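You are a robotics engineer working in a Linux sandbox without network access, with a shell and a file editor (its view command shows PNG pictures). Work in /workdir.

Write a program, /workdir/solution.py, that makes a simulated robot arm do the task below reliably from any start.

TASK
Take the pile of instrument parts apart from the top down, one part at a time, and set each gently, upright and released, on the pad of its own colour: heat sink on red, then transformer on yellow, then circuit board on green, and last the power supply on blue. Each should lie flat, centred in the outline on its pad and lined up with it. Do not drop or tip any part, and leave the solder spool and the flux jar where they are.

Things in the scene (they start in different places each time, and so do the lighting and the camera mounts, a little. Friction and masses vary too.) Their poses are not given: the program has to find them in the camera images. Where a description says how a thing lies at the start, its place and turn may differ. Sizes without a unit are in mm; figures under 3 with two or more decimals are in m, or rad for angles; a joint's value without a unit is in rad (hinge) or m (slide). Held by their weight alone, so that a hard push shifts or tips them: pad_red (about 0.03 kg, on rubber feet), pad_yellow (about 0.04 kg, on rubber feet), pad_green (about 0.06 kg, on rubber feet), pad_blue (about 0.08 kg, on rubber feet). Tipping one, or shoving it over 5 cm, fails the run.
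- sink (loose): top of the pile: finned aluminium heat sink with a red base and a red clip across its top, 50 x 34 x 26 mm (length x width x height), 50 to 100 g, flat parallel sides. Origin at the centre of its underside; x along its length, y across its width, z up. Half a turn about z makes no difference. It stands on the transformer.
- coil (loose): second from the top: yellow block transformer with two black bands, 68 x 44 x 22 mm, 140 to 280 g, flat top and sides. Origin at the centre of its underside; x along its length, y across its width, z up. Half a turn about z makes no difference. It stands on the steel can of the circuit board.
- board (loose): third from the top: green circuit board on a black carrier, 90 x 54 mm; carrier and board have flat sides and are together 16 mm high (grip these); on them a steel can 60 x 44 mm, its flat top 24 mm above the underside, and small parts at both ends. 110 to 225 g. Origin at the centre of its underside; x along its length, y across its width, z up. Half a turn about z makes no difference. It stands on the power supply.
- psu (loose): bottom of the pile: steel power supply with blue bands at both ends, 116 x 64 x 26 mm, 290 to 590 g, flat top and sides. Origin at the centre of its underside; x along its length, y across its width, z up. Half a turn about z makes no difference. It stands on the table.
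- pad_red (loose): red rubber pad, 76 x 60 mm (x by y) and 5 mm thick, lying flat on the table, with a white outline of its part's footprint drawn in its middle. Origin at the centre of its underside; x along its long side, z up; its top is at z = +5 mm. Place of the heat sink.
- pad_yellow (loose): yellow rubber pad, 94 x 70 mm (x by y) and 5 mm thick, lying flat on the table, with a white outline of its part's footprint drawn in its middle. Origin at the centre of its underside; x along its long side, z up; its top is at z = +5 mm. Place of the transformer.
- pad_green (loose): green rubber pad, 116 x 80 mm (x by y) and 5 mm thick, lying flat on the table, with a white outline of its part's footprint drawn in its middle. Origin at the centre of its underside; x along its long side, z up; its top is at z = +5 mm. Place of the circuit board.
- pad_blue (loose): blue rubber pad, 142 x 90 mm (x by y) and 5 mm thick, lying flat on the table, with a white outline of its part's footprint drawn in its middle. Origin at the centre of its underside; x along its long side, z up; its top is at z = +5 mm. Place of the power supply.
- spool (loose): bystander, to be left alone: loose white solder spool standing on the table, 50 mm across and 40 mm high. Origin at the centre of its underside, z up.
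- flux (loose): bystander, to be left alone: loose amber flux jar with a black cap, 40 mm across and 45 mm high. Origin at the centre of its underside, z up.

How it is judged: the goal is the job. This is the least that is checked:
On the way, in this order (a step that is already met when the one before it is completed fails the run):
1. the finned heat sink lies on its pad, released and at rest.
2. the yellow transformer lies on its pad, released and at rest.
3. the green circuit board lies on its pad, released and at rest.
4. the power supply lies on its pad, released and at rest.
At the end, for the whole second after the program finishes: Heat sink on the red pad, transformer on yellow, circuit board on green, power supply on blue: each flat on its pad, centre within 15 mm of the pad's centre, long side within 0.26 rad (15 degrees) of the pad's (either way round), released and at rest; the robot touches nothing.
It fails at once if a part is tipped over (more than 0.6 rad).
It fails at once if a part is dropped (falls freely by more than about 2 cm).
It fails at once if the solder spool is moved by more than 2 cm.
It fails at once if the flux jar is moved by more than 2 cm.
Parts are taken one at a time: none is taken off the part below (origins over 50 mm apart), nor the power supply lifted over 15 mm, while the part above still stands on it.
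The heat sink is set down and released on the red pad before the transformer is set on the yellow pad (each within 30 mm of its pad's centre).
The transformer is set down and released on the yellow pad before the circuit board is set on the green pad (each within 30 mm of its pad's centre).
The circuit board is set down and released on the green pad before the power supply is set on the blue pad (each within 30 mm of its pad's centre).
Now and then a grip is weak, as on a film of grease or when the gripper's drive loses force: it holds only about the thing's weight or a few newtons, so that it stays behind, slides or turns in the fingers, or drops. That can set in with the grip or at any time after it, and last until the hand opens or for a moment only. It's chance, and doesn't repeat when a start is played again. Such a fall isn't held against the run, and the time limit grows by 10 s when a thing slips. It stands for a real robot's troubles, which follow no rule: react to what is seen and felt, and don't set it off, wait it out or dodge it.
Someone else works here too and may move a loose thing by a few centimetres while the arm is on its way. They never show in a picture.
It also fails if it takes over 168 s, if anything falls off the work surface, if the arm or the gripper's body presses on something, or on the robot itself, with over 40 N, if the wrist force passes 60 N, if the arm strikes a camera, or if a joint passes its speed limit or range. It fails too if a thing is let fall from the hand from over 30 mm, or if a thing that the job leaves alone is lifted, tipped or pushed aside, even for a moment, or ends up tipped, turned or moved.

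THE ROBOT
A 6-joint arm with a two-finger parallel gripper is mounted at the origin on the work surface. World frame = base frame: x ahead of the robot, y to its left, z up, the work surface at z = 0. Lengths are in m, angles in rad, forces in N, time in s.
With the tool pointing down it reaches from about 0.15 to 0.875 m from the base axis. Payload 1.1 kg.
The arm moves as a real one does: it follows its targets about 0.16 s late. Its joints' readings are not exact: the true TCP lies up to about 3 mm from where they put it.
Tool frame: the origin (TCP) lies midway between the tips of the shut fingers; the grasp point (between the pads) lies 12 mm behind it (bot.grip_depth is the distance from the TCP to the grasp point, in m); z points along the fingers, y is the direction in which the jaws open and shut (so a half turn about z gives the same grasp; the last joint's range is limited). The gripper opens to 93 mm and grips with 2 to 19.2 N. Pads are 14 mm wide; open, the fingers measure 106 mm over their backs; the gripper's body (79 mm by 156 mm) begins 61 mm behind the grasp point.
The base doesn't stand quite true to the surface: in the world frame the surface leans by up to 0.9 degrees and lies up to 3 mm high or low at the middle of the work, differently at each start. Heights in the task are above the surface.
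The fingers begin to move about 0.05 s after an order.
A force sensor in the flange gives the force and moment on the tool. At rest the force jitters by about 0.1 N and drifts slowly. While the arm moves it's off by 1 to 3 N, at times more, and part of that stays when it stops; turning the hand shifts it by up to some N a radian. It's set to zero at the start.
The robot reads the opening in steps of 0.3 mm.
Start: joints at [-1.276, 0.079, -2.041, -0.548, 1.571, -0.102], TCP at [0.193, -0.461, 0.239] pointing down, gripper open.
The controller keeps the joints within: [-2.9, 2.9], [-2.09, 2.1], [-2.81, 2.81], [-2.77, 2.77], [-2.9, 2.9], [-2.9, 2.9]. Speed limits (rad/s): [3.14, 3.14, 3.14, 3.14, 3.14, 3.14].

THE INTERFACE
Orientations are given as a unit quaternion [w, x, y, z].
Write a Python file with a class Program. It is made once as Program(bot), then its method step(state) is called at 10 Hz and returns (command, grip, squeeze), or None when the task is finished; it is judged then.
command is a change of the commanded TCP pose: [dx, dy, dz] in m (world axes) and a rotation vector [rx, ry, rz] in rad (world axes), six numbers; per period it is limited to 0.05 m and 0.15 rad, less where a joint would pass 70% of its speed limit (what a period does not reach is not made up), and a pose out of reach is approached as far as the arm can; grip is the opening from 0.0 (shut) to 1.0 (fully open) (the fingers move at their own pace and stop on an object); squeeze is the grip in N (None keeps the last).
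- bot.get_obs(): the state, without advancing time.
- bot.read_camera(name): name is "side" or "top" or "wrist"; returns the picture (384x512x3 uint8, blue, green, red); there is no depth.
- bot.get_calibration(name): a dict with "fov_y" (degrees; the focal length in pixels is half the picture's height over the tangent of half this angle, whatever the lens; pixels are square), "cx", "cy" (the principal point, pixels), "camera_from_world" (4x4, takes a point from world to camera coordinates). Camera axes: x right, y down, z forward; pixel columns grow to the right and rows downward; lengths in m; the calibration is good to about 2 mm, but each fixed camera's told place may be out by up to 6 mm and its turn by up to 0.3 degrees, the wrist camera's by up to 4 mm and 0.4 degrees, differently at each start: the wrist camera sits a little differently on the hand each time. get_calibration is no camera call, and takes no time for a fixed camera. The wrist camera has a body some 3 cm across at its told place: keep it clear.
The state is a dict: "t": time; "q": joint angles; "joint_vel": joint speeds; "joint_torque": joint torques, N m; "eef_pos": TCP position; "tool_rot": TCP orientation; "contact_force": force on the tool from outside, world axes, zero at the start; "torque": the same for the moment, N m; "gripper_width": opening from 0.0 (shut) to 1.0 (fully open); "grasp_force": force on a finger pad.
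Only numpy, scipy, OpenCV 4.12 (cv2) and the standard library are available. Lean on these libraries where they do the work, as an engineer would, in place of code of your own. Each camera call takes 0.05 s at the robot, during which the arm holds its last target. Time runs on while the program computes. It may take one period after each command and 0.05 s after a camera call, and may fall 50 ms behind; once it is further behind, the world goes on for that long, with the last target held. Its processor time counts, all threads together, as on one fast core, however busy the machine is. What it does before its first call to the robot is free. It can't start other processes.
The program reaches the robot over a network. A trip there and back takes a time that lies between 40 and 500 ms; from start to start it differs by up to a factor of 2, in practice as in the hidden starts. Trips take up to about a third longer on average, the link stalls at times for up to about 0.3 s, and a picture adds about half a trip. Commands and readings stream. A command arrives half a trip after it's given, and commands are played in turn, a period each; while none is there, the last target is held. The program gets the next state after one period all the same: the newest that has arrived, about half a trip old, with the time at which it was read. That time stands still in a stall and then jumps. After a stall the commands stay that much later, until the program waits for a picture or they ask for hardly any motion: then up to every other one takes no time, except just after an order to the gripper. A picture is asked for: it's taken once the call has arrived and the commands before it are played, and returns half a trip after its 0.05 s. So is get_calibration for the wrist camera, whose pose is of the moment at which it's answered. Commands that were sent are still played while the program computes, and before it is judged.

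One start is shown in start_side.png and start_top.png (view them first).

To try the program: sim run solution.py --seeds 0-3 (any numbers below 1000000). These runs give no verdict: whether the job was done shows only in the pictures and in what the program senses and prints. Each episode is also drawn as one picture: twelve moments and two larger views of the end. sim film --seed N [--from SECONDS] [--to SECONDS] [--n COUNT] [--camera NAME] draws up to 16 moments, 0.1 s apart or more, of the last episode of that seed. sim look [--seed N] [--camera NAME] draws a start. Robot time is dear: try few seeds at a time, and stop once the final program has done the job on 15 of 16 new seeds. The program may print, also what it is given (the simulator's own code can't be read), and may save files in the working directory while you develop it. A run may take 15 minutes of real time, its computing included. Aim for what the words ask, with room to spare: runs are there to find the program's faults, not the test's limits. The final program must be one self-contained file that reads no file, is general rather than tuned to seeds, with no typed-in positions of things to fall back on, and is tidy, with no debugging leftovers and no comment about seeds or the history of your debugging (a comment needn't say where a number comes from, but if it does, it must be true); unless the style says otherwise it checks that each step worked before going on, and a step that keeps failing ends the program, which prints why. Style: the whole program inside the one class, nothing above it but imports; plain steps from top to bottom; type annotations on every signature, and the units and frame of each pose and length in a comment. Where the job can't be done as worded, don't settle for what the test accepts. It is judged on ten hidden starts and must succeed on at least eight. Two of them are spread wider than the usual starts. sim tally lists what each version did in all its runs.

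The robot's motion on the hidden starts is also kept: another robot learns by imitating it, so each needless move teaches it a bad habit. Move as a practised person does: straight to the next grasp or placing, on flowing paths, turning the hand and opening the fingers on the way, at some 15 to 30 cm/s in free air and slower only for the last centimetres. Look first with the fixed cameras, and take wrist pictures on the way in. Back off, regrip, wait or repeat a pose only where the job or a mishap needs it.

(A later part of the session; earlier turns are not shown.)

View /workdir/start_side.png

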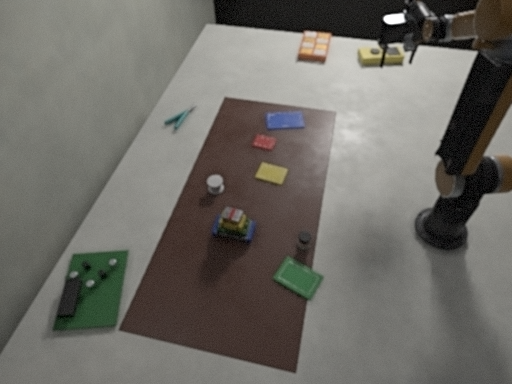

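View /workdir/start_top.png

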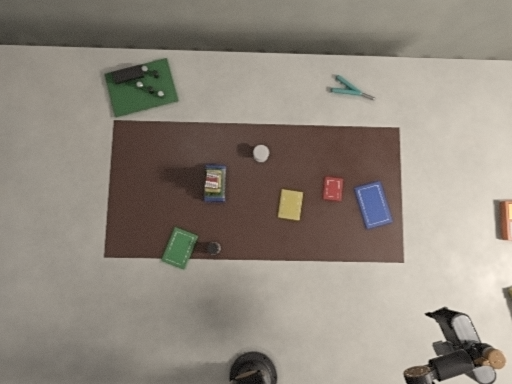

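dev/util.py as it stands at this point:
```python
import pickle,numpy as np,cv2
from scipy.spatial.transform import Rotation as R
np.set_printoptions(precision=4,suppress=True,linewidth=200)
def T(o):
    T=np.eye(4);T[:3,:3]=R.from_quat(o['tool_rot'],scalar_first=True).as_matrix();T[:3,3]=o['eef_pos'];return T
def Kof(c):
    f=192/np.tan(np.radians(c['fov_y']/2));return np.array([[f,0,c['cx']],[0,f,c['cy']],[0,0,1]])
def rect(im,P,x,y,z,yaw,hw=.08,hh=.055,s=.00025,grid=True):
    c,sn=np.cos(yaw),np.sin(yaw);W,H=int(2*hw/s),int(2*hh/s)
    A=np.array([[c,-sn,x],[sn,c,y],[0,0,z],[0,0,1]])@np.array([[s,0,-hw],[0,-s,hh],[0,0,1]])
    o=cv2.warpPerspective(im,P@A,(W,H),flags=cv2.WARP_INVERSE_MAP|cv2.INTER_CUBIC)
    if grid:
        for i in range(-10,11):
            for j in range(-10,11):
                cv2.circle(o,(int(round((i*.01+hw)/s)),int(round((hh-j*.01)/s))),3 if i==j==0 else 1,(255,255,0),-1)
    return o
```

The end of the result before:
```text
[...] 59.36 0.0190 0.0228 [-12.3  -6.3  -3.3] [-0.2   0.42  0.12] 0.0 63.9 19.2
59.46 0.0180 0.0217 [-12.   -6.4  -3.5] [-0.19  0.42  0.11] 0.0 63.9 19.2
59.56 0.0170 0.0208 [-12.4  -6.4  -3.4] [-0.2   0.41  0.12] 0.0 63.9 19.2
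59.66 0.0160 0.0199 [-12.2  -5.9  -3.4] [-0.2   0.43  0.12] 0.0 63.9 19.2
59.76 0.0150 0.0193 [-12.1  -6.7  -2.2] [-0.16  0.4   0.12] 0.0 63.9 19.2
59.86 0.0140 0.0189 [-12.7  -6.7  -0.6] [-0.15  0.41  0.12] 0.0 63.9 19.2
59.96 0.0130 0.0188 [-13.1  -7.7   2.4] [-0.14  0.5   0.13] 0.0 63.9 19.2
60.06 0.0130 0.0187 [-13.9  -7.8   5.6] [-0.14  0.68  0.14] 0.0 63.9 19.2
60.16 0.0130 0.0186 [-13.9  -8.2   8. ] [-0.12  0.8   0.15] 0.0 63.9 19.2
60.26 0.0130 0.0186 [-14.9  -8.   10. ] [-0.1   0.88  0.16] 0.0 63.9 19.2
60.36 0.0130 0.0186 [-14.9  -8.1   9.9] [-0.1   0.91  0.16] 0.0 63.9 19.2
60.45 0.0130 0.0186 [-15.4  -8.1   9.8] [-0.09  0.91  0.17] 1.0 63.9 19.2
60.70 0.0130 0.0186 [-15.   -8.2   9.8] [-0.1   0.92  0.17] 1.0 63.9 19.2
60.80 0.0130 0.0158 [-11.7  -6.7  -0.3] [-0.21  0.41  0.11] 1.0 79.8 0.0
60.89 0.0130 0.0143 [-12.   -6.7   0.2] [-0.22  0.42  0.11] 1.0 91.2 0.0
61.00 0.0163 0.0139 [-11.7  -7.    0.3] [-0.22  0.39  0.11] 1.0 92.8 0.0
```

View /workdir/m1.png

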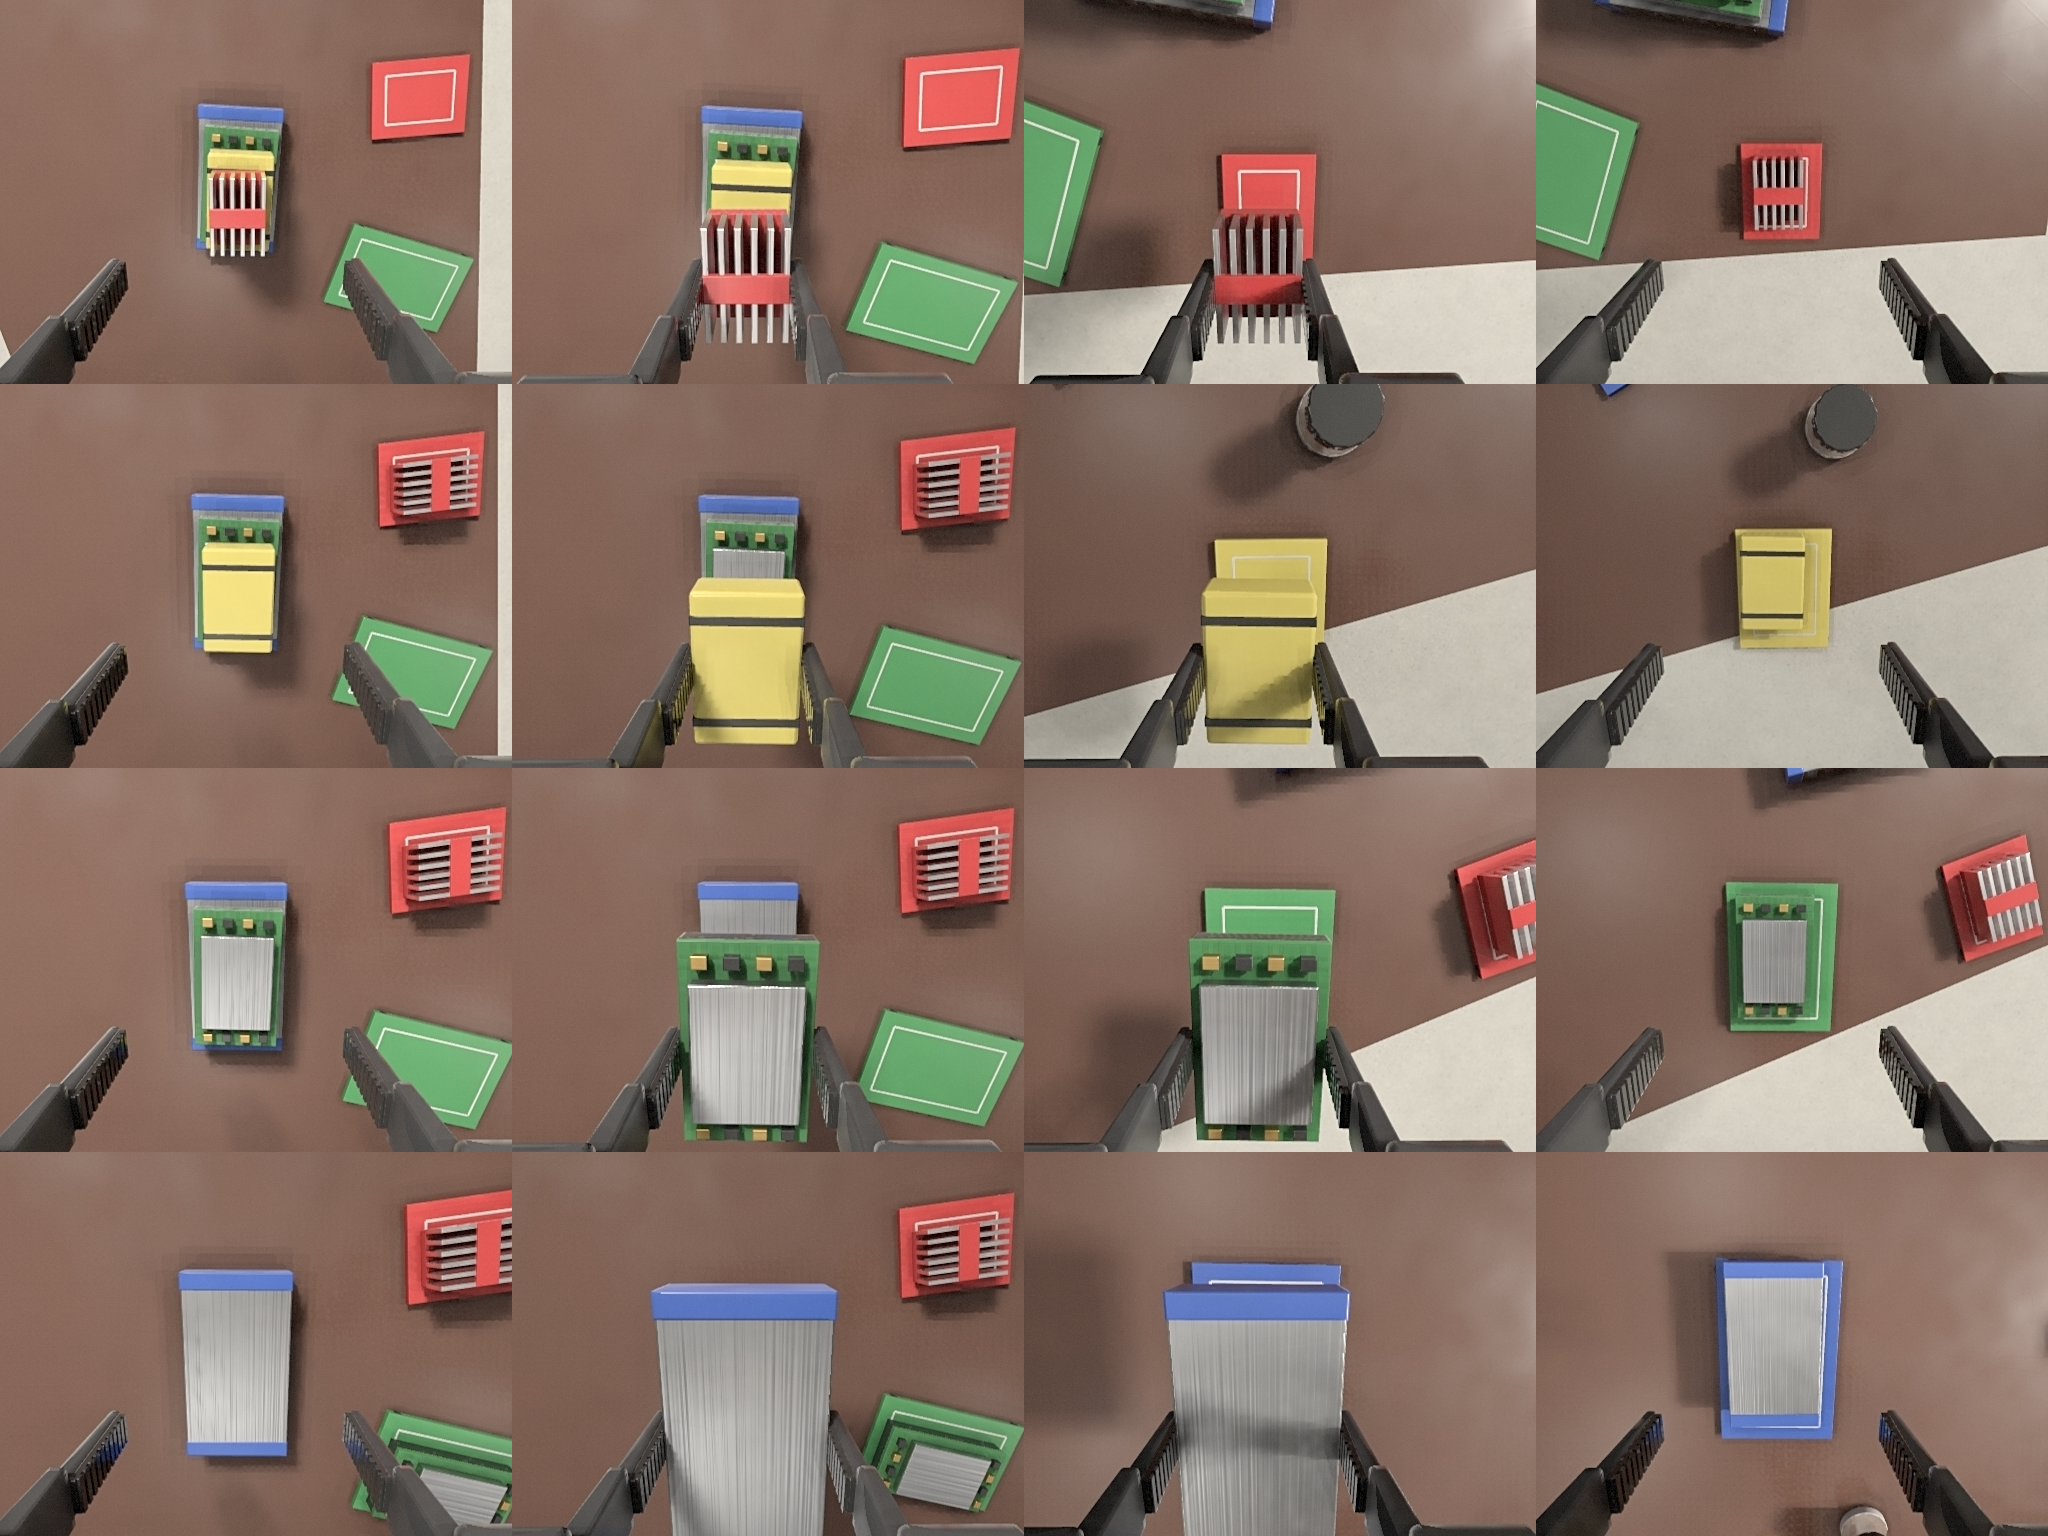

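```bash
cd /workdir; cat > dev/an3.py <<'E'
from util import *
log,pics=pickle.load(open('data/probe2.pkl','rb'))
p=pics[0];X=np.linalg.inv(T(p['c']))@np.linalg.inv(p['cal']['camera_from_world']);K=Kof(p['cal'])
D={p['tag']:p for p in pics}
def r(tag,x,y,z,yaw): return rect(D[tag]['im'],K@np.linalg.inv(T(D[tag]['b'])@X)[:3],x,y,z,yaw)
y0=-np.pi/2-.12
rows=[[r('over1',.561,-.2295,.072,y0-.07),r('over2',.5615,-.231,.05,y0-.09),r('over3',.5618,-.2316,.026,y0-.09)],
[r('grip1',.561,-.2295,.072,y0-.07),r('grip2',.5615,-.231,.042,y0-.09),r('grip3',.5618,-.2316,.026,y0-.09)],
[r('over0',.411,-.271,.005,-.073),r('lift1',.436,-.11,.005,-.44),r('left3',.629,.29,.005,.218)],
[r('down1',.392,.248,.005,-.303),r('down2',.436,-.11,.005,-.44),r('down3',.629,.29,.005,.218)]]
cv2.imwrite('m1.png',np.vstack([np.hstack(x) for x in rows]))
cv2.imwrite('m2.png',np.vstack([np.hstack([cv2.resize(D[f'left{k}'][c][100:330,90:420],None,fx=2,fy=2,interpolation=cv2.INTER_CUBIC) for k in (1,2,3)]) for c in ('top','side')]))
E
python3 dev/an3.py
```

View /workdir/m1.png

View /workdir/m2.png

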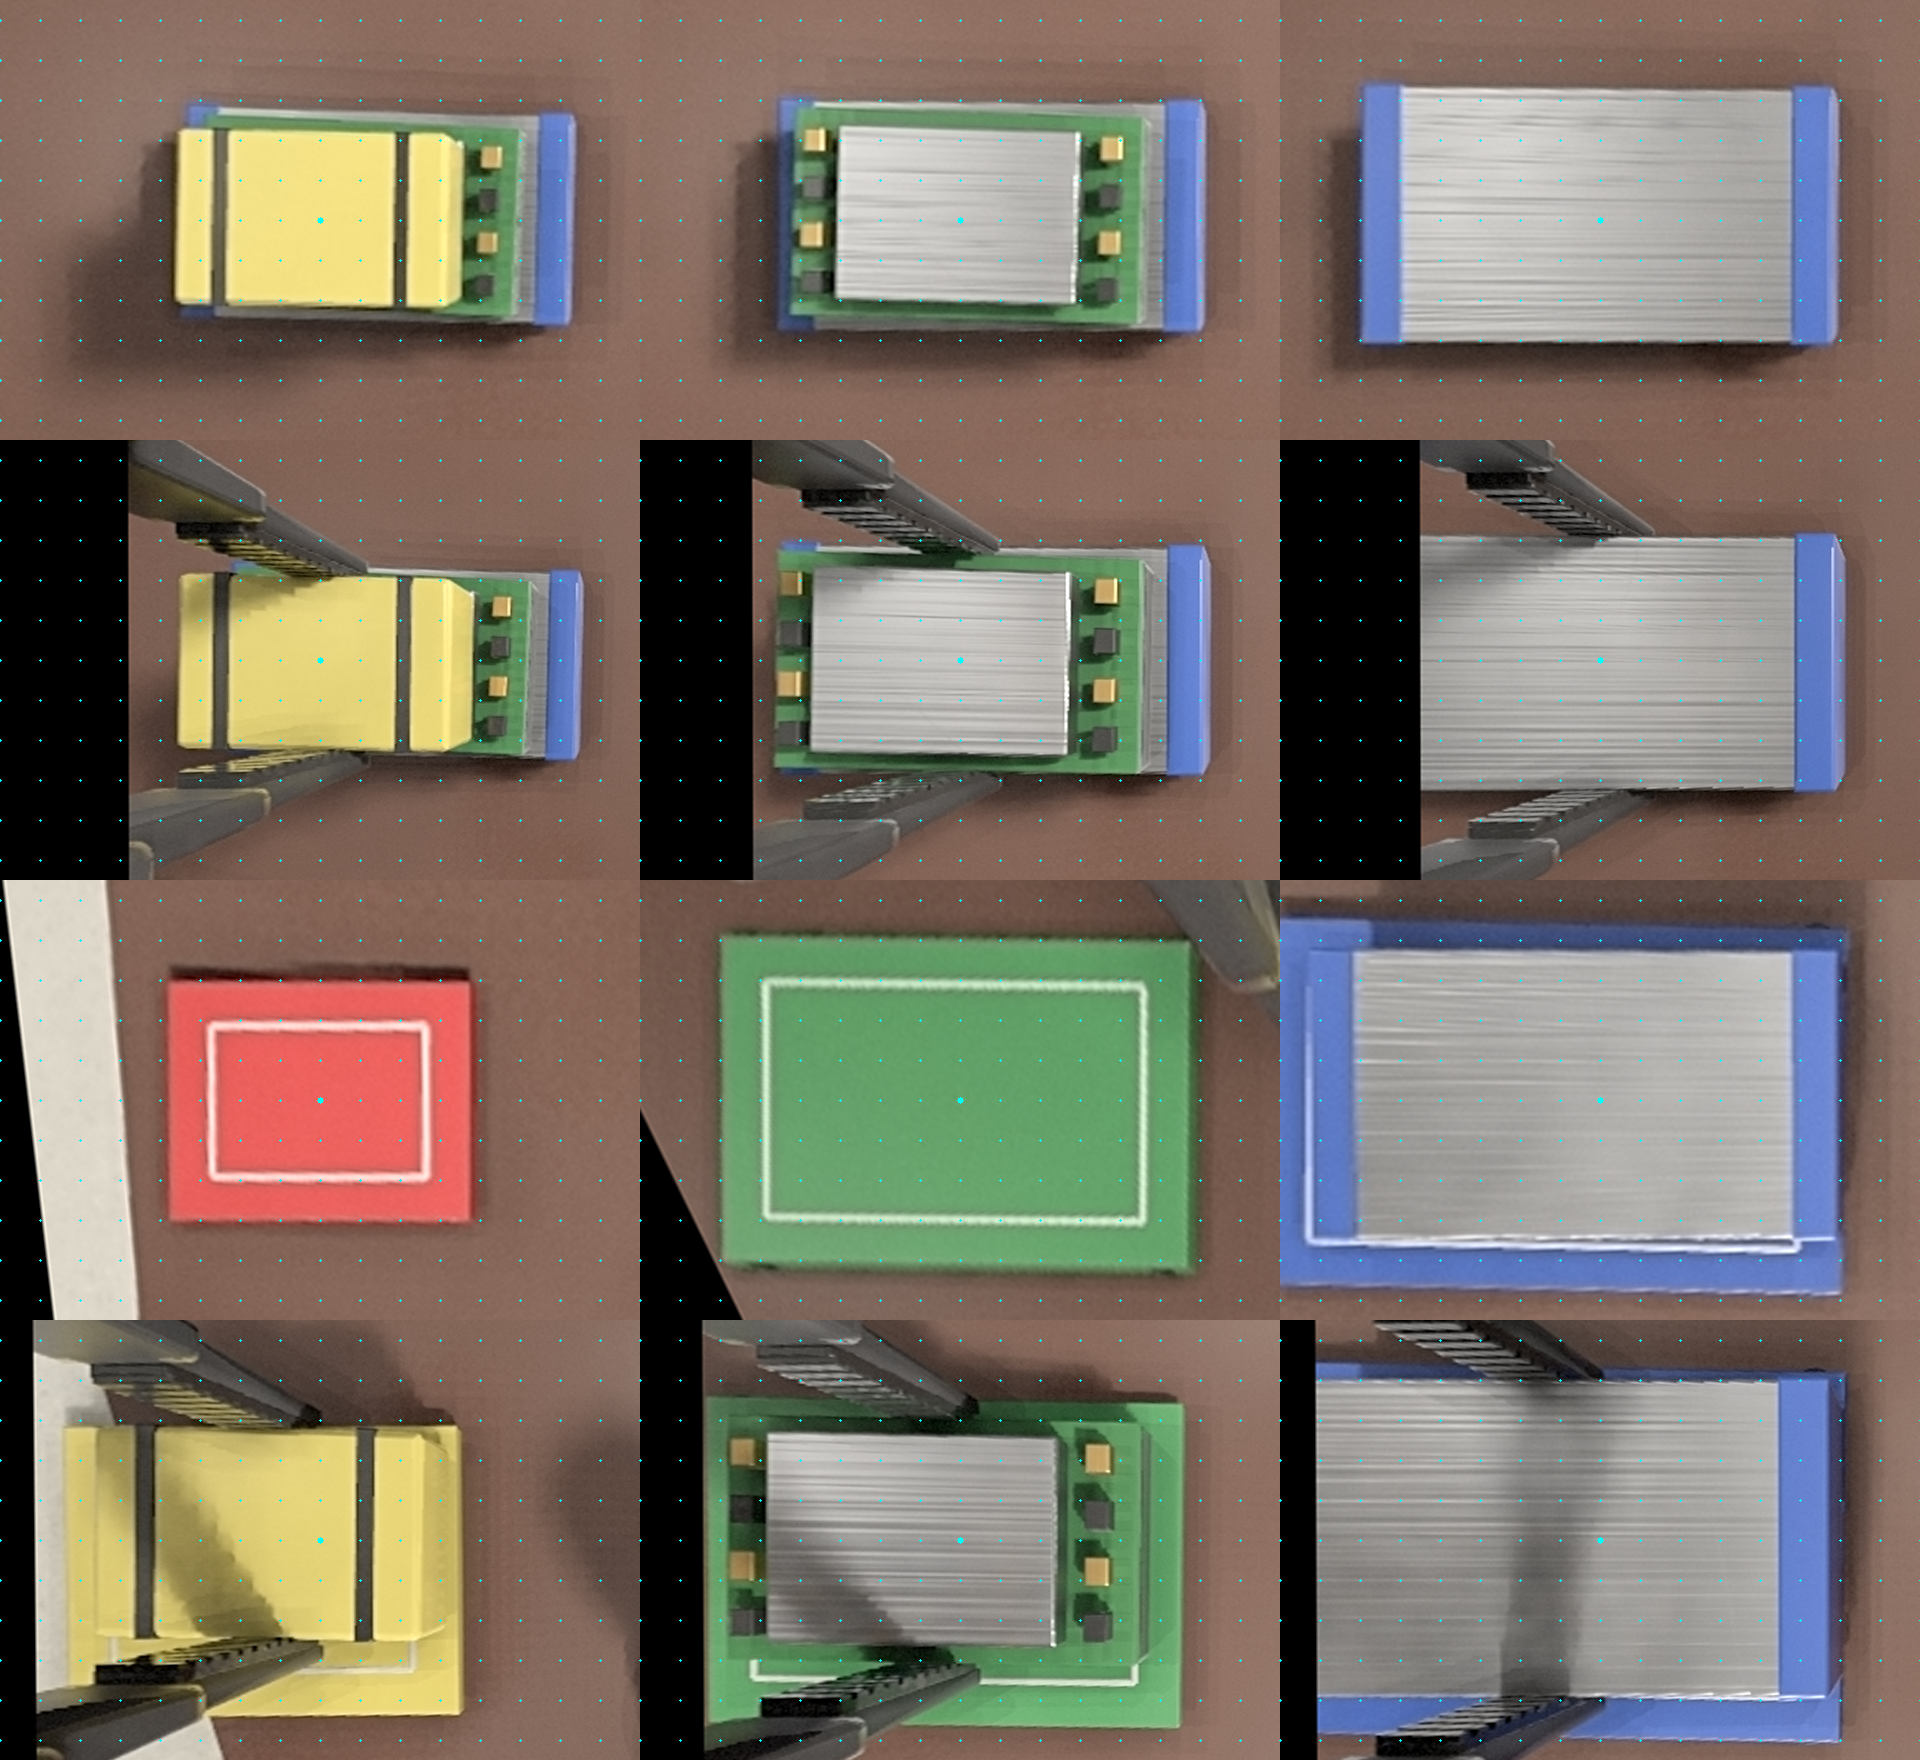

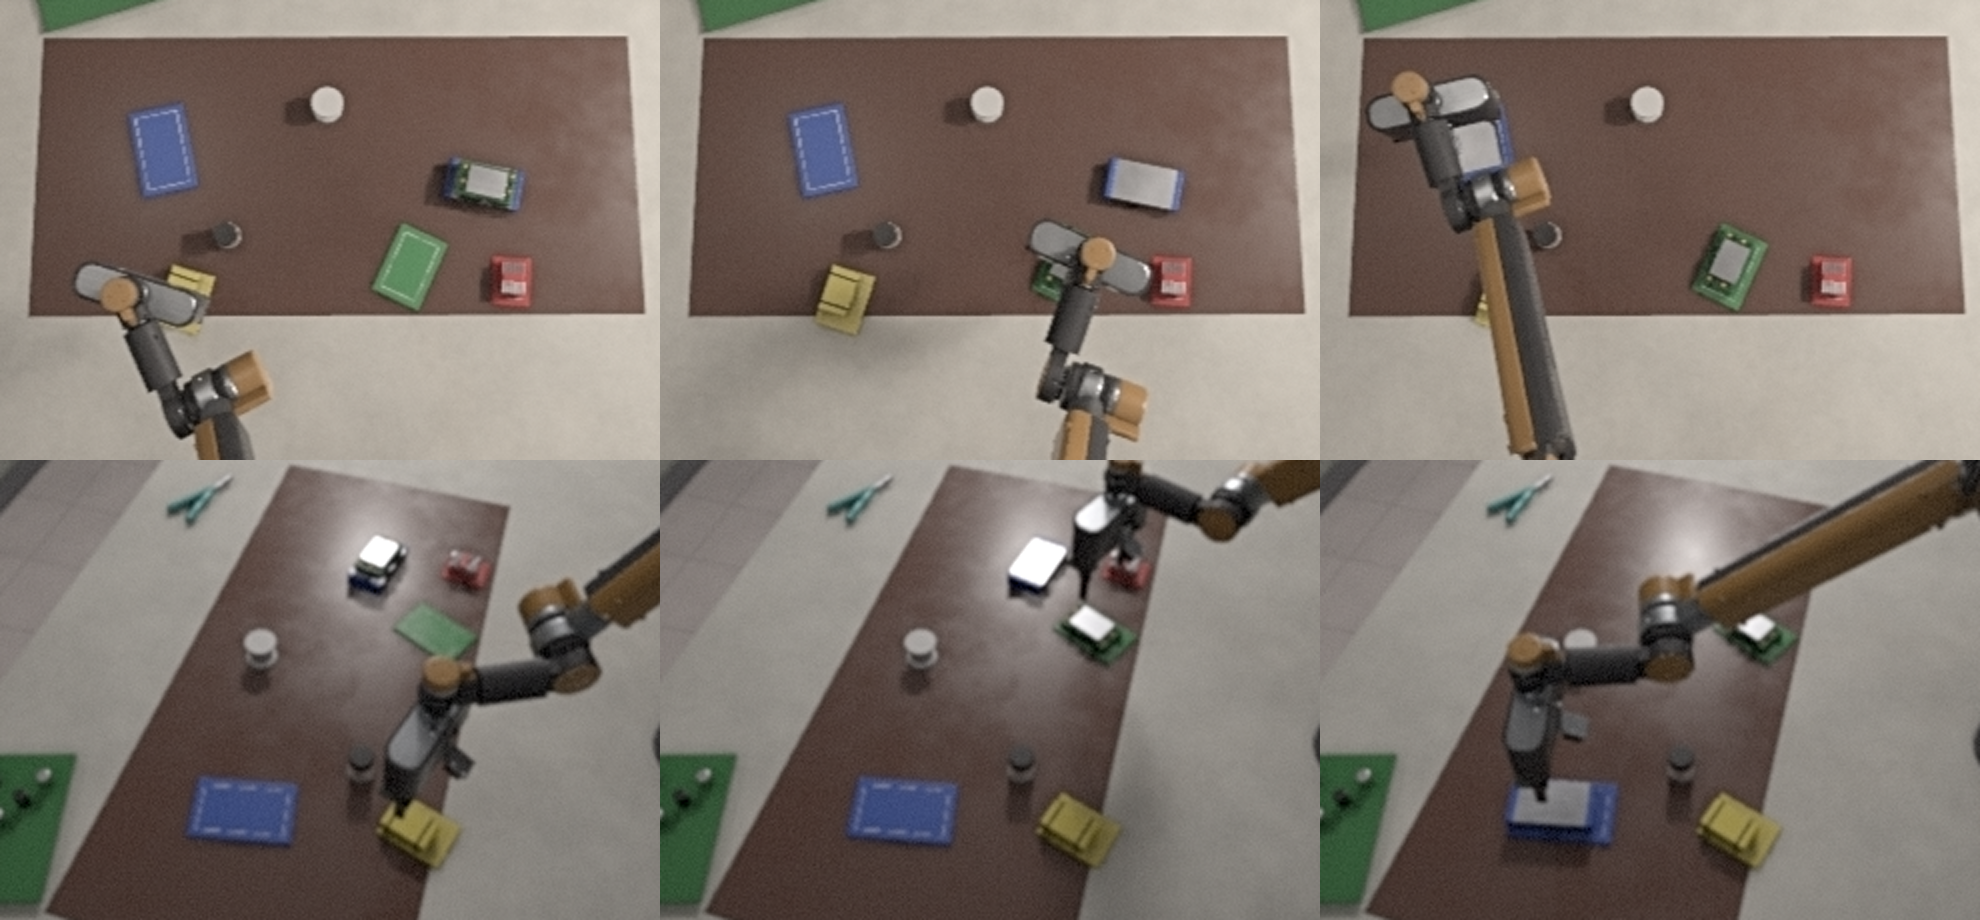

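```bash
cd /workdir; cat > solution.py <<'E'
from collections import deque
from typing import Any, Generator, NamedTuple, Sequence

import cv2
import numpy as np
from scipy.interpolate import CubicSpline
from scipy.optimize import least_squares
from scipy.spatial.transform import Rotation


class Program:
    """Takes the pile apart from the top down and sets each part on the pad of its colour.

    The top camera gives rough places. A wrist picture on the way in gives the exact one, by
    fitting the thing's edges. Moves are overlapping smooth strokes, so corners are rounded.

    Lengths are in m and angles in rad unless a comment says otherwise. A "pose" is a 4x4 matrix
    from a thing's own frame to the world frame. An "aim" is a TCP pose in the world frame as
    (x, y, z, tilt about x, tilt about y, yaw), the tool pointing straight down at zero tilt.
    """

    class Mishap(Exception):
        """A step did not work."""

    class Model(NamedTuple):
        points: np.ndarray  # Nx3 points on a thing's edges, m, its own frame
        along: np.ndarray  # Nx3 unit directions of the edges, its own frame
        tints: np.ndarray  # N indices into TINTS: the tint is stronger to the left of the edge
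        drops: np.ndarray  # N depths, m, to which the tint runs on down the side below the edge

    class View(NamedTuple):
        image: np.ndarray  # blue, green, red, as floats
        clear: np.ndarray  # 1 where nothing known is in the way, else 0
        projection: np.ndarray  # 3x4, world frame (m) to pixels
        eye: np.ndarray  # camera position, m, world frame
        tool: np.ndarray  # TCP pose when the picture was taken

    class Fit(NamedTuple):
        pose: np.ndarray  # of the thing
        match: float  # share of its edge points in view that were found in the picture
        doubt: float  # standard deviation of its position along the surface, m

    Steps = Generator[None, None, Any]  # yields once per control period

    PARTS = ("sink", "coil", "board", "psu")  # top down
    PAD = {"sink": "pad_red", "coil": "pad_yellow", "board": "pad_green", "psu": "pad_blue"}
    SIZE = {  # length, width, height, m, own frame
        "sink": (0.050, 0.034, 0.026), "pad_red": (0.076, 0.060, 0.005),
        "coil": (0.068, 0.044, 0.022), "pad_yellow": (0.094, 0.070, 0.005),
        "board": (0.090, 0.054, 0.024), "pad_green": (0.116, 0.080, 0.005),
        "psu": (0.116, 0.064, 0.026), "pad_blue": (0.142, 0.090, 0.005),
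    }
    TINTS = {  # weights of blue, green and red
        "light": (0.33, 0.34, 0.33), "red": (0.0, -1.0, 1.0), "yellow": (-1.0, 1.0, 0.0),
        "green": (-0.4, 1.0, -0.6), "blue": (1.0, -0.3, -0.7),
    }

    PERIOD = 0.1  # s
    SPEED = 0.28  # m/s, in free air
    TURN_SPEED = 1.2  # rad/s
    WRIST_RANGE = 2.55  # rad, hand's yaw either side of the direction from the base to the TCP
    FULL_OPENING = 0.093  # m
    SQUEEZE = 19.2  # N
    FINGER_ROOM = 0.010  # m, between each open finger and the part
    TIP_HEIGHT = 0.005  # m, of the fingertips above a gripped part's underside
    SAFE_HEIGHT = 0.075  # m above the surface: clear of the spool, the jar and placed parts
    BUMP_FORCE = 7.0  # N, upward: stops a descent
    TOUCH_FORCE = 2.5  # N, upward: the part has met its pad
    PLACED_WITHIN = (0.006, 0.09)  # m and rad, between a placed part and its pad
    ATTEMPTS = 6  # for each part

    def __init__(self, bot: Any) -> None:
        self.bot = bot
        self.models = self.build_models()
        self.poses: dict[str, np.ndarray] = {}  # latest known pose of each part and pad
        self.surface = 0.0  # height of the surface where last measured, m, world frame
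        self.pile = list(self.PARTS)  # parts that are still where they were stacked
        self.held: np.ndarray | None = None  # pose of the gripped part in the tool frame
        self.held_width = 0.0  # m
        self.opening = self.FULL_OPENING  # as ordered, m
        self.plan = np.zeros((0, 6))  # changes of aim for the coming periods
        self.states = deque([bot.get_obs()], maxlen=4)
        self.aim = self.aim_of(self.tool_pose(self.states[-1]))  # as commanded so far
        self.wrist_lens = bot.get_calibration("wrist")
        self.wrist_mount = (np.linalg.inv(self.tool_pose(bot.get_obs()))  # camera in tool frame
                            @ np.linalg.inv(self.wrist_lens["camera_from_world"]))
        self.picture_time = np.inf  # shortest wrist camera call so far, s
        self.steps = self.job()

    def step(self, state: dict[str, Any]) -> tuple[np.ndarray, float, float] | None:
        self.note(state)
        try:
            next(self.steps)
        except StopIteration:
            return None
        before = self.pose_of(self.aim)
        self.aim = self.aim + self.plan[:1].sum(axis=0)
        self.plan = self.plan[1:]
        after = self.pose_of(self.aim)
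        turn = Rotation.from_matrix(after[:3, :3] @ before[:3, :3].T).as_rotvec()
        command = np.r_[after[:3, 3] - before[:3, 3], turn]  # m and rad, world axes
        return command, self.opening / self.FULL_OPENING, self.SQUEEZE

    # JOB

    # ---------------------------------------------------------------- seeing

    def build_models(self) -> dict[str, Model]:
        """Edge models. An edge is (tint, start, end, drop), in mm in the thing's own frame."""
        def across(tint: str, x: float, half: float, z: float, drop: float = 0) -> tuple:
            return tint, (x, 0, z), (x, half, z), drop

        def lengthwise(tint: str, y: float, x0: float, x1: float, z: float,
                       drop: float = 0) -> tuple:
            return tint, (x1, y, z), (x0, y, z), drop

        def flipped(edge: tuple) -> tuple:
            return edge[0], edge[2], edge[1], edge[3]

        # One quarter of each thing. The tint is stronger inside the edge; if flipped, outside.
        edges = {
            "sink": [across("red", 6, 16, 26), lengthwise("red", 17, 0, 5, 26)]
            + [lengthwise("light", y + 1.4, 8, 24, 26) for y in (3.1, 9.35, 15.6)]
            + [flipped(lengthwise("light", y - 1.4, 8, 24, 26)) for y in (3.1, 9.35, 15.6)],
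            "coil": [across("light", 20.8, 20, 22), flipped(across("light", 24.5, 20, 22)),
                     flipped(lengthwise("light", 22, 21.6, 23.6, 22, 22)),
                     across("yellow", 34, 19, 22, 22), lengthwise("yellow", 22, 0, 19, 22, 22),
                     lengthwise("yellow", 22, 26, 32, 22, 22)],
            "board": [flipped(across("green", 30, 20, 24, 8)),
                      flipped(lengthwise("green", 22, 0, 28, 24, 8)),
                      across("light", 30, 20, 24), lengthwise("light", 22, 0, 28, 24),
                      across("green", 45, 25, 16), lengthwise("green", 27, 0, 43, 16)],
            "psu": [flipped(across("blue", 49, 30, 26)), across("light", 49, 30, 26),
                    across("blue", 58, 30, 26, 26), lengthwise("blue", 32, 50, 57, 26, 26),
                    lengthwise("light", 32, 0, 47, 26)],
            "pile": [flipped(across("blue", 49, 30, 26)), across("blue", 58, 30, 26),
                     lengthwise("blue", 32, 50, 57, 26), across("green", 45, 25, 42),
                     lengthwise("green", 27, 0, 43, 42), across("yellow", 34, 20, 72),
                     lengthwise("yellow", 22, 0, 32, 72), across("red", 6, 16, 98)],
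        }
        for part, pad in self.PAD.items():
            tint = pad.removeprefix("pad_")
            x, y, _ = 500 * np.array(self.SIZE[pad])
            u, v, _ = 500 * np.array(self.SIZE[part]) + 2  # middle of the white outline
            edges[pad] = [across(tint, x, y - 2, 5, 2), lengthwise(tint, y, 0, x - 2, 5, 2),
                          across(tint, u - 1, v - 2, 5), lengthwise(tint, v - 1, 0, u - 2, 5),
                          flipped(across(tint, u + 1, v - 2, 5)),
                          flipped(lengthwise(tint, v + 1, 0, u - 2, 5))]
        quarters = ((1, 1, 1), (-1, 1, 1), (1, -1, 1), (-1, -1, 1))
        models = {name: self.sample_edges(found, quarters) for name, found in edges.items()}
        return models

    def sample_edges(self, edges: list[tuple], mirrors: Sequence[tuple]) -> Model:
        """Spreads points along the edges (mm, own frame) and along their mirror images."""
        rows = []
        for tint, start, end, drop in edges:
            length = np.linalg.norm(np.subtract(end, start))
            count = max(2, round(length / 2.5))
            for mirror in np.array(mirrors):
                along = np.subtract(end, start) * mirror * mirror.prod() / length
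                for point in np.linspace(start, end, 2 * count + 1)[1::2] * mirror:
                    rows.append((point / 1000, along, list(self.TINTS).index(tint), drop / 1000))
        return self.Model(*map(np.array, zip(*rows)))

    def make_view(self, image: np.ndarray, lens: dict[str, Any], camera: np.ndarray,
                  tool: np.ndarray) -> View:
        """A picture with its geometry; camera and tool are poses."""
        focal = image.shape[0] / 2 / np.tan(np.radians(lens["fov_y"]) / 2)  # pixels
        matrix = np.array([[focal, 0, lens["cx"]], [0, focal, lens["cy"]], [0, 0, 1]])
        return self.View(image.astype(np.float32), np.ones(image.shape[:2], np.float32),
                         matrix @ np.linalg.inv(camera)[:3], camera[:3, 3], tool)

    def hide(self, view: View, pose: np.ndarray, low: Sequence[float],
             high: Sequence[float]) -> View:
        """The view without what a box covers (corners low and high, m, in the pose's frame)."""
        corners = np.array(np.meshgrid(*zip(low, high))).reshape(3, -1).T
        outline = cv2.convexHull(self.project(view, pose, corners).round().astype(np.int32))
        clear = cv2.fillConvexPoly(view.clear.copy(), outline, 0)
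        return view._replace(clear=cv2.polylines(clear, [outline], True, 0, 5))

    def hide_part(self, view: View, part: str, pose: np.ndarray) -> View:
        length, width, height = self.SIZE[part]
        return self.hide(view, pose, (-length / 2, -width / 2, 0), (length / 2, width / 2, height))

    def hide_fingers(self, view: View, opening: float) -> View:
        for side in (-1, 1):  # boxes in m, tool frame: the blade and the knuckle behind it
            inner = side * opening / 2
            view = self.hide(view, view.tool, (-0.007, inner, -0.04), (0.008, inner + side * 0.007, 0))
            view = self.hide(view, view.tool, (-0.012, inner, -0.08), (0.012, inner + side * 0.016, -0.036))
        return view

    def search(self, view: View, name: str, guess: np.ndarray, reach: tuple[float, float],
               turns: Sequence[float], cell: float) -> tuple[np.ndarray, float]:
        """The best pose on a grid, and its score from 0 to 1.

        The grid lies in the guessed pose's xy plane, out to reach (m, along x and y) in steps of
        cell (m), and is tried at each of the turns (rad) about the guess's z axis.
        """
        model = self.models[name]
        radius = int(np.linalg.norm(model.points[:, :2], axis=1).max() / cell) + 2  # cells
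        half = np.ceil(np.divide(reach, cell)).astype(int)  # cells
        size = tuple(2 * (half + radius) + 1)
        corner = -(half + radius) * cell  # m, guess's frame
        layers = []
        for tint, height in set(zip(model.tints, model.points[:, 2])):
            plane = np.array([[cell, 0, corner[0]], [0, cell, corner[1]], [0, 0, height], [0, 0, 1]])
            warp = dict(M=view.projection @ guess @ plane, dsize=size,
                        flags=cv2.WARP_INVERSE_MAP | cv2.INTER_LINEAR)
            strength = cv2.warpPerspective(view.image, **warp) @ np.float32(list(self.TINTS.values())[tint])
            strength = cv2.GaussianBlur(strength, (0, 0), 0.7)
            dx, dy = (cv2.Sobel(strength, -1, i, 1 - i, scale=1 / 8) for i in (1, 0))
            gain = cv2.erode(cv2.warpPerspective(view.clear, **warp), None) / np.sqrt(dx ** 2 + dy ** 2 + 12 ** 2)
            layers.append((cv2.merge([dx * gain, dy * gain]),
                           (model.tints == tint) & (model.points[:, 2] == height)))
        best = (guess, -np.inf)
        for turn in turns:
            spin = self.shift(rotation=(0, 0, turn))[:2, :2]
            cells = np.rint(model.points[:, :2] @ spin.T / cell).astype(int) + radius
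            left = model.along[:, :2] @ spin.T @ [[0, 1], [-1, 0]]
            scores = 0
            for slopes, chosen in layers:
                kernel = np.zeros((2 * radius + 1, 2 * radius + 1, 2), np.float32)
                np.add.at(kernel, (cells[chosen, 1], cells[chosen, 0]), left[chosen])
                scores = scores + cv2.matchTemplate(slopes, kernel, cv2.TM_CCORR)
            _, score, _, place = cv2.minMaxLoc(scores / len(cells))
            if score > best[1]:
                best = guess @ self.shift((*((place - half) * cell), 0), (0, 0, turn)), score
        return best

    def refine(self, view: View, name: str, start: np.ndarray, slack: Sequence[float],
               ranges: Sequence[int] = (5, 3, 2)) -> Fit:
        """Pulls the model's edges onto those in the picture, looking ranges (pixels) to each side.

        slack is how far the pose may be off: x, y, z (m) and turns about them (rad), own frame.
        """
        model = self.models[name]
        weights = np.float32(list(self.TINTS.values()))[model.tints]
        outward = np.cross(model.along, (0, 0, 1))
        outward *= np.sign((outward * model.points).sum(axis=1, keepdims=True))
        eye = np.linalg.solve(start, np.r_[view.eye, 1])[:3]  # m, own frame
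        side_seen = ((eye - model.points) * outward).sum(axis=1) > 0
        points = model.points - np.outer(side_seen * model.drops, (0, 0, 1))
        rows = np.arange(len(points))

        def moved(change: np.ndarray) -> np.ndarray:
            return start @ self.shift(*np.reshape(change * slack, (2, 3)))

        def misfit(change: np.ndarray) -> np.ndarray:
            gaps = ((self.project(view, moved(change), points) - seen) * normals).sum(axis=1)
            return np.r_[gaps[found], change]  # pixels, then shares of the slack

        change = np.zeros(6)
        for span in ranges:
            pixels = self.project(view, moved(change), points)
            tangents = self.project(view, moved(change), points + 0.001 * model.along) - pixels
            normals = tangents @ [[0, -1], [1, 0]] / np.linalg.norm(tangents, axis=1, keepdims=True)
            offsets = np.arange(-span - 1, span + 1.1, 0.5)
            lines = np.float32(pixels[:, None] + offsets[:, None] * normals[:, None])
            profile = np.einsum("nkc,nc->nk", cv2.remap(view.image, lines, None, cv2.INTER_CUBIC), weights)
            visible = cv2.remap(view.clear, lines, None, cv2.INTER_NEAREST).min(axis=1) > 0
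            slope = (profile[:, 4:] - profile[:, :-4]) / 2  # per pixel
            peak = slope[:, 1:-1].argmax(axis=1) + 1
            before, top, after = (slope[rows, peak + i] for i in (-1, 0, 1))
            found = visible & (top > 5) & (top >= before) & (top >= after)
            between = (after - before) / np.maximum(4 * top - 2 * before - 2 * after, 1e-6)
            seen = pixels + normals * (offsets[peak + 2] + 0.5 * between)[:, None]
            result = least_squares(misfit, change, loss="cauchy", f_scale=0.7, max_nfev=6)
            change = result.x
        spread = np.sqrt(np.diag(np.linalg.pinv(result.jac.T @ result.jac))) * slack
        matched = np.count_nonzero(np.abs(result.fun[:-6]) < 1)
        return self.Fit(moved(change), matched / max(np.count_nonzero(visible), 40), spread[:2].max())

    # ---------------------------------------------------------------- geometry

    @staticmethod
    def project(view: View, pose: np.ndarray, points: np.ndarray) -> np.ndarray:
        """Pixels of points given in m in the pose's frame."""
        return cv2.perspectiveTransform(points[None], view.projection @ pose)[0]

    @staticmethod
    def shift(position: Sequence[float] = (0, 0, 0),
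              rotation: Sequence[float] = (0, 0, 0)) -> np.ndarray:
        """A 4x4 transform from a position (m) and a rotation vector (rad)."""
        matrix = np.eye(4)
        matrix[:3, :3] = cv2.Rodrigues(np.array(rotation, float))[0]
        matrix[:3, 3] = position
        return matrix

    def tool_pose(self, state: dict[str, Any]) -> np.ndarray:
        turn = Rotation.from_quat(state["tool_rot"], scalar_first=True)
        return self.shift(state["eef_pos"], turn.as_rotvec())

    def pose_of(self, aim: np.ndarray) -> np.ndarray:
        turn = Rotation.from_euler("XYZ", aim[3:]) * Rotation.from_euler("x", np.pi)
        return self.shift(aim[:3], turn.as_rotvec())

    @staticmethod
    def aim_of(pose: np.ndarray) -> np.ndarray:
        turn = Rotation.from_matrix(pose[:3, :3]) * Rotation.from_euler("x", np.pi)
        return np.r_[pose[:3, 3], turn.as_euler("XYZ")]
E
cat >> dev/util.py <<'E'
import sys,time
sys.path.insert(0,'/workdir')
from solution import Program
def bare():
    p=Program.__new__(Program);p.models=p.build_models();return p
def desc(pose):
    e=R.from_matrix(pose[:3,:3]).as_euler('ZYX');return '%7.1f %7.1f %6.1f yaw %6.1f tilt %4.1f %4.1f'%(*(pose[:3,3]*1000),*np.degrees(e))
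def draw(S,view,name,pose,im=None,k=3):
    if im is None: im=cv2.resize((view.image*(.6+.4*view.clear[...,None])).astype(np.uint8),None,fx=k,fy=k,interpolation=cv2.INTER_CUBIC)
    for u,v in S.project(view,pose,S.models[name].points): cv2.circle(im,(int((u+.5)*k),int((v+.5)*k)),1,(255,0,255),-1)
    return im
E
cat > dev/an4.py <<'E'
from util import *
S=bare()
log,pics=pickle.load(open('data/probe2.pkl','rb'))
p=pics[0];X=np.linalg.inv(T(p['c']))@np.linalg.inv(p['cal']['camera_from_world']);lens=p['cal']
D={p['tag']:p for p in pics}
y0=-np.pi/2-.15
pads=[(.411,-.271,-.073),(.392,.248,-.303),(.436,-.11,-.44),(.629,.29,.218)]
for k,(part,z) in enumerate(zip(S.PARTS,(.072,.05,.026,0))):
  for tag in ('over','at','grip','lift','pad','padlow','down','left'):
    p=D[tag+str(k)];tool=T(p['b']);v=S.hide_fingers(S.make_view(p['im'],lens,tool@X,tool),p['b']['gripper_width']*.093)
    if tag in('over','at','grip'): g=S.shift((.562,-.23,z),(0,0,y0))
    elif tag=='left': g=S.shift((*pads[k][:2],.005),(0,0,pads[k][2]))
    else: g=tool@S.shift((0,0,.008),(np.pi,0,0))
    t=time.process_time();c,sc=S.search(v,part,g,(.06,.06),np.radians(np.arange(-20,21,5)),.0015);t1=time.process_time()
    f=S.refine(v,part,c,(.01,.01,.02,0,0,.1));t2=time.process_time()
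    f2=S.refine(v,part,c,(.01,.01,.02,.2,.2,.1))
    print('%-8s %-6s sc %.2f m %.2f d %.2f'%(p['tag'],part,sc,f.match,f.doubt*1e3),desc(f.pose),'| hand',(np.linalg.inv(tool)@f.pose)[:3,3].round(4)*1e3,'| free',desc(f2.pose)[16:],'ms %d %d'%((t1-t)*1e3,(t2-t1)*1e3))
    if tag in('pad','padlow','down','left'):
        v=S.hide_part(v,part,f.pose);g=S.shift((*pads[k][:2],0),(0,0,pads[k][2]))
        c,sc=S.search(v,S.PAD[part],g,(.06,.06),np.radians(np.arange(-20,21,5)),.0015);f=S.refine(v,S.PAD[part],c,(.01,.01,.02,0,0,.1))
        print('            pad sc %.2f m %.2f d %.2f'%(sc,f.match,f.doubt*1e3),desc(f.pose))
E
OMP_NUM_THREADS=1 python3 dev/an4.py
```

```text
over0    sink   sc 0.92 m 0.95 d 0.54   562.3  -227.4   74.1 yaw  -99.4 tilt  0.0  0.0 | hand [-0.5 -0.5 88.8] | free   74.0 yaw  -99.3 tilt  3.0  1.7 ms 32 9
at0      sink   sc 0.85 m 0.69 d 0.45   561.2  -228.2   73.4 yaw  -99.5 tilt  0.0  0.0 | hand [0.7 0.8 7.8] | free   72.7 yaw  -99.3 tilt  7.1  0.3 ms 29 9
grip0    sink   sc 0.69 m 0.61 d 0.62   561.2  -225.4   70.1 yaw  -99.1 tilt  0.0  0.0 | hand [-2.1  1.  10.7] | free   73.0 yaw  -99.0 tilt  7.8 -0.5 ms 29 8
lift0    sink   sc 0.68 m 0.62 d 0.66   560.8  -227.0  110.1 yaw  -99.1 tilt -0.0 -0.0 | hand [-0.5  1.  10.4] | free  113.0 yaw  -99.0 tilt  7.7 -0.8 ms 25 8
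pad0     sink   sc 0.55 m 0.49 d 0.60   410.9  -271.3   82.2 yaw   -8.3 tilt -0.0 -0.0 | hand [-0.5 -0.3  8.7] | free   84.1 yaw   -8.2 tilt  4.7  7.9 ms 28 9
            pad sc 0.42 m 1.00 d 0.20   407.6  -275.1    0.5 yaw   -4.3 tilt  0.0  0.0
padlow0  sink   sc 0.55 m 0.52 d 0.61   411.4  -271.5   43.1 yaw   -8.3 tilt -0.0 -0.0 | hand [ 0.  -0.2  8. ] | free   44.8 yaw   -8.3 tilt  3.8  7.3 ms 29 9
            pad sc 0.33 m 1.00 d 0.19   407.5  -275.5    0.5 yaw   -4.2 tilt  0.0  0.0
down0    sink   sc 0.55 m 0.80 d 0.56   413.4  -274.6    6.2 yaw   -4.1 tilt -0.5 -0.3 | hand [-0.1  1.1 13.3] | free    6.9 yaw   -4.0 tilt  3.9  1.4 ms 28 8
            pad sc 0.20 m 1.00 d 0.18   407.4  -275.8    0.4 yaw   -4.2 tilt  0.0  0.0
left0    sink   sc 0.79 m 0.90 d 0.48   413.5  -273.3    5.6 yaw   -3.9 tilt  0.0  0.0 | hand [  2.9   1.8 124.5] | free    5.5 yaw   -3.9 tilt  2.8  1.3 ms 27 7
            pad sc 0.40 m 1.00 d 0.21   408.2  -274.6    1.0 yaw   -4.3 tilt  0.0  0.0
over1    coil   sc 0.81 m 0.94 d 0.23   562.2  -226.6   48.7 yaw -101.8 tilt  0.0  0.0 | hand [-3.7 -0.4 92.2] | free   48.5 yaw -101.7 tilt  0.6 -0.4 ms 31 7
at1      coil   sc 0.74 m 0.74 d 0.22   561.3  -227.3   49.8 yaw -101.8 tilt  0.0  0.0 | hand [-2.8  0.6  8.4] | free   49.5 yaw -102.0 tilt  1.2  0.6 ms 32 8
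grip1    coil   sc 0.53 m 0.71 d 0.28   561.0  -227.4   50.1 yaw -101.5 tilt  0.0  0.0 | hand [-2.6  0.8  7.7] | free   49.3 yaw -101.8 tilt  1.2  0.6 ms 31 8
lift1    coil   sc 0.58 m 0.73 d 0.25   560.3  -227.3  112.8 yaw -101.5 tilt  0.0 -0.0 | hand [-2.6  1.3  7.6] | free  112.0 yaw -101.7 tilt  1.2  0.3 ms 30 8
pad1     coil   sc 0.60 m 0.63 d 0.25   389.9   246.4   83.9 yaw  -17.9 tilt -0.0  0.0 | hand [-2.2  1.2  7. ] | free   83.8 yaw  -17.5 tilt  0.1 -1.1 ms 30 8
            pad sc 0.24 m 0.90 d 0.20   379.2   245.3    5.8 yaw  -16.9 tilt  0.0  0.0
padlow1  coil   sc 0.59 m 0.71 d 0.28   390.2   246.9   44.5 yaw  -17.8 tilt -0.0  0.0 | hand [-1.9  1.2  6.5] | free   45.0 yaw  -17.0 tilt -0.9 -1.8 ms 32 8
            pad sc 0.19 m 1.00 d 0.20   379.2   244.5    5.5 yaw  -16.9 tilt  0.0  0.0
down1    coil   sc 0.49 m 0.65 d 0.25   392.3   248.1   10.8 yaw  -17.8 tilt -0.4  0.4 | hand [-2.1  1.3  6.8] | free   10.3 yaw  -17.7 tilt -0.0 -0.3 ms 31 8
            pad sc 0.15 m 0.90 d 0.28   379.6   244.0    6.3 yaw  -16.8 tilt  0.0  0.0
left1    coil   sc 0.67 m 0.60 d 0.35   392.3   251.8    9.9 yaw  -17.6 tilt  0.0  0.0 | hand [ -0.9  -4.5 120.2] | free   17.4 yaw  -17.3 tilt -5.0 -1.5 ms 31 8
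            pad sc 0.31 m 0.95 d 0.37   379.0   245.6    6.6 yaw  -17.0 tilt  0.0  0.0
over2    board  sc 0.76 m 0.79 d 0.15   563.0  -230.6   26.6 yaw -103.7 tilt  0.0  0.0 | hand [-1.  -1.1 90.4] | free   25.8 yaw -103.7 tilt  1.6  0.5 ms 55 8
at2      board  sc 0.77 m 0.67 d 0.12   561.8  -231.2   26.5 yaw -103.7 tilt  0.0  0.0 | hand [-0.4  0.   5.6] | free   26.1 yaw -103.7 tilt  1.1  0.8 ms 55 9
grip2    board  sc 0.56 m 0.62 d 0.13   560.8  -231.1   26.7 yaw -103.3 tilt  0.0  0.0 | hand [-0.2  1.   5.2] | free   26.0 yaw -103.3 tilt  1.1  0.4 ms 56 9
lift2    board  sc 0.50 m 0.56 d 0.15   560.4  -231.3  115.3 yaw -103.4 tilt  0.0 -0.1 | hand [0.1 1.1 4.9] | free  114.4 yaw -103.2 tilt  1.3  0.4 ms 55 9
pad2     board  sc 0.45 m 0.59 d 0.16   435.4  -111.7   85.6 yaw  -26.5 tilt -0.0 -0.0 | hand [-0.2  1.2  5.3] | free   85.0 yaw  -26.5 tilt  0.8  0.4 ms 54 9
            pad sc 0.18 m 0.98 d 0.27   431.9  -113.1    3.2 yaw  -25.9 tilt  0.0  0.0
padlow2  board  sc 0.41 m 0.53 d 0.14   435.5  -111.7   46.1 yaw  -26.6 tilt -0.1  0.0 | hand [-0.1  1.2  5.1] | free   45.5 yaw  -26.5 tilt  0.7  0.6 ms 55 9
            pad sc 0.20 m 1.00 d 0.16   431.6  -113.5    2.9 yaw  -25.9 tilt  0.0  0.0
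down2    board  sc 0.30 m 0.38 d 0.15   439.2  -112.8    7.9 yaw  -25.9 tilt -0.8  0.2 | hand [-0.   1.2  4.5] | free    7.8 yaw  -26.0 tilt -0.5  0.8 ms 53 10
            pad sc 0.15 m 1.00 d 0.16   431.4  -114.0    2.4 yaw  -25.9 tilt  0.0  0.0
left2    board  sc 0.43 m 0.51 d 0.28   438.8  -110.6    5.6 yaw  -26.1 tilt  0.0  0.0 | hand [  3.2  -1.2 124.4] | free    4.5 yaw  -26.1 tilt  1.8  2.1 ms 51 8
            pad sc 0.33 m 1.00 d 0.14   432.3  -112.8    3.9 yaw  -25.9 tilt  0.0  0.0
over3    psu    sc 0.87 m 0.86 d 0.12   563.4  -230.5   -1.0 yaw -102.1 tilt  0.0  0.0 | hand [-1.9 -1.  91.9] | free   -1.6 yaw -102.2 tilt  0.7  0.4 ms 39 7
at3      psu    sc 0.54 m 0.76 d 0.09   562.3  -230.9   -1.5 yaw -102.5 tilt  0.0  0.0 | hand [-1.4  0.1 10.6] | free   -1.7 yaw -102.6 tilt -1.1  1.4 ms 39 8
grip3    psu    sc 0.42 m 0.73 d 0.10   561.2  -230.7   -1.5 yaw -102.2 tilt  0.0  0.0 | hand [-1.4  1.3 10.4] | free   -1.1 yaw -102.1 tilt -1.3  0.2 ms 40 8
lift3    psu    sc 0.39 m 0.70 d 0.10   560.6  -230.4  109.6 yaw -102.3 tilt  0.0 -0.1 | hand [-1.4  1.3 10.4] | free  110.3 yaw -102.7 tilt -1.5  3.0 ms 41 8
pad3     psu    sc 0.43 m 0.75 d 0.10   628.2   287.7   81.4 yaw   12.5 tilt -0.0  0.0 | hand [-1.3  1.1  9.5] | free   81.1 yaw   12.4 tilt  0.9  0.6 ms 41 7
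            pad sc 0.13 m 1.00 d 0.35   619.9   285.8    5.0 yaw   11.5 tilt  0.0  0.0
padlow3  psu    sc 0.43 m 0.70 d 0.09   628.4   288.2   41.9 yaw   12.7 tilt -0.0 -0.0 | hand [-1.2  1.   9.1] | free   41.4 yaw   12.5 tilt  1.8  0.0 ms 41 8
            pad sc 0.12 m 0.95 d 4.16   619.7   283.8   -1.2 yaw   11.6 tilt  0.0  0.0
down3    psu    sc 0.39 m 0.75 d 0.09   631.4   289.3    9.4 yaw   12.2 tilt -0.6  0.1 | hand [-1.3  1.3  9.2] | free    9.3 yaw   12.1 tilt -0.0  2.0 ms 41 7
            pad sc 0.11 m 0.03 d 10.00   622.2   286.2   -0.9 yaw   12.2 tilt  0.0  0.0
left3    psu    sc 0.65 m 0.91 d 0.11   630.7   290.9    7.0 yaw   12.5 tilt  0.0  0.0 | hand [  2.2  -1.2 123.2] | free    7.5 yaw   11.7 tilt -0.5  3.1 ms 40 7
            pad sc 0.30 m 1.00 d 0.25   619.8   286.4    4.9 yaw   11.5 tilt  0.0  0.0
```

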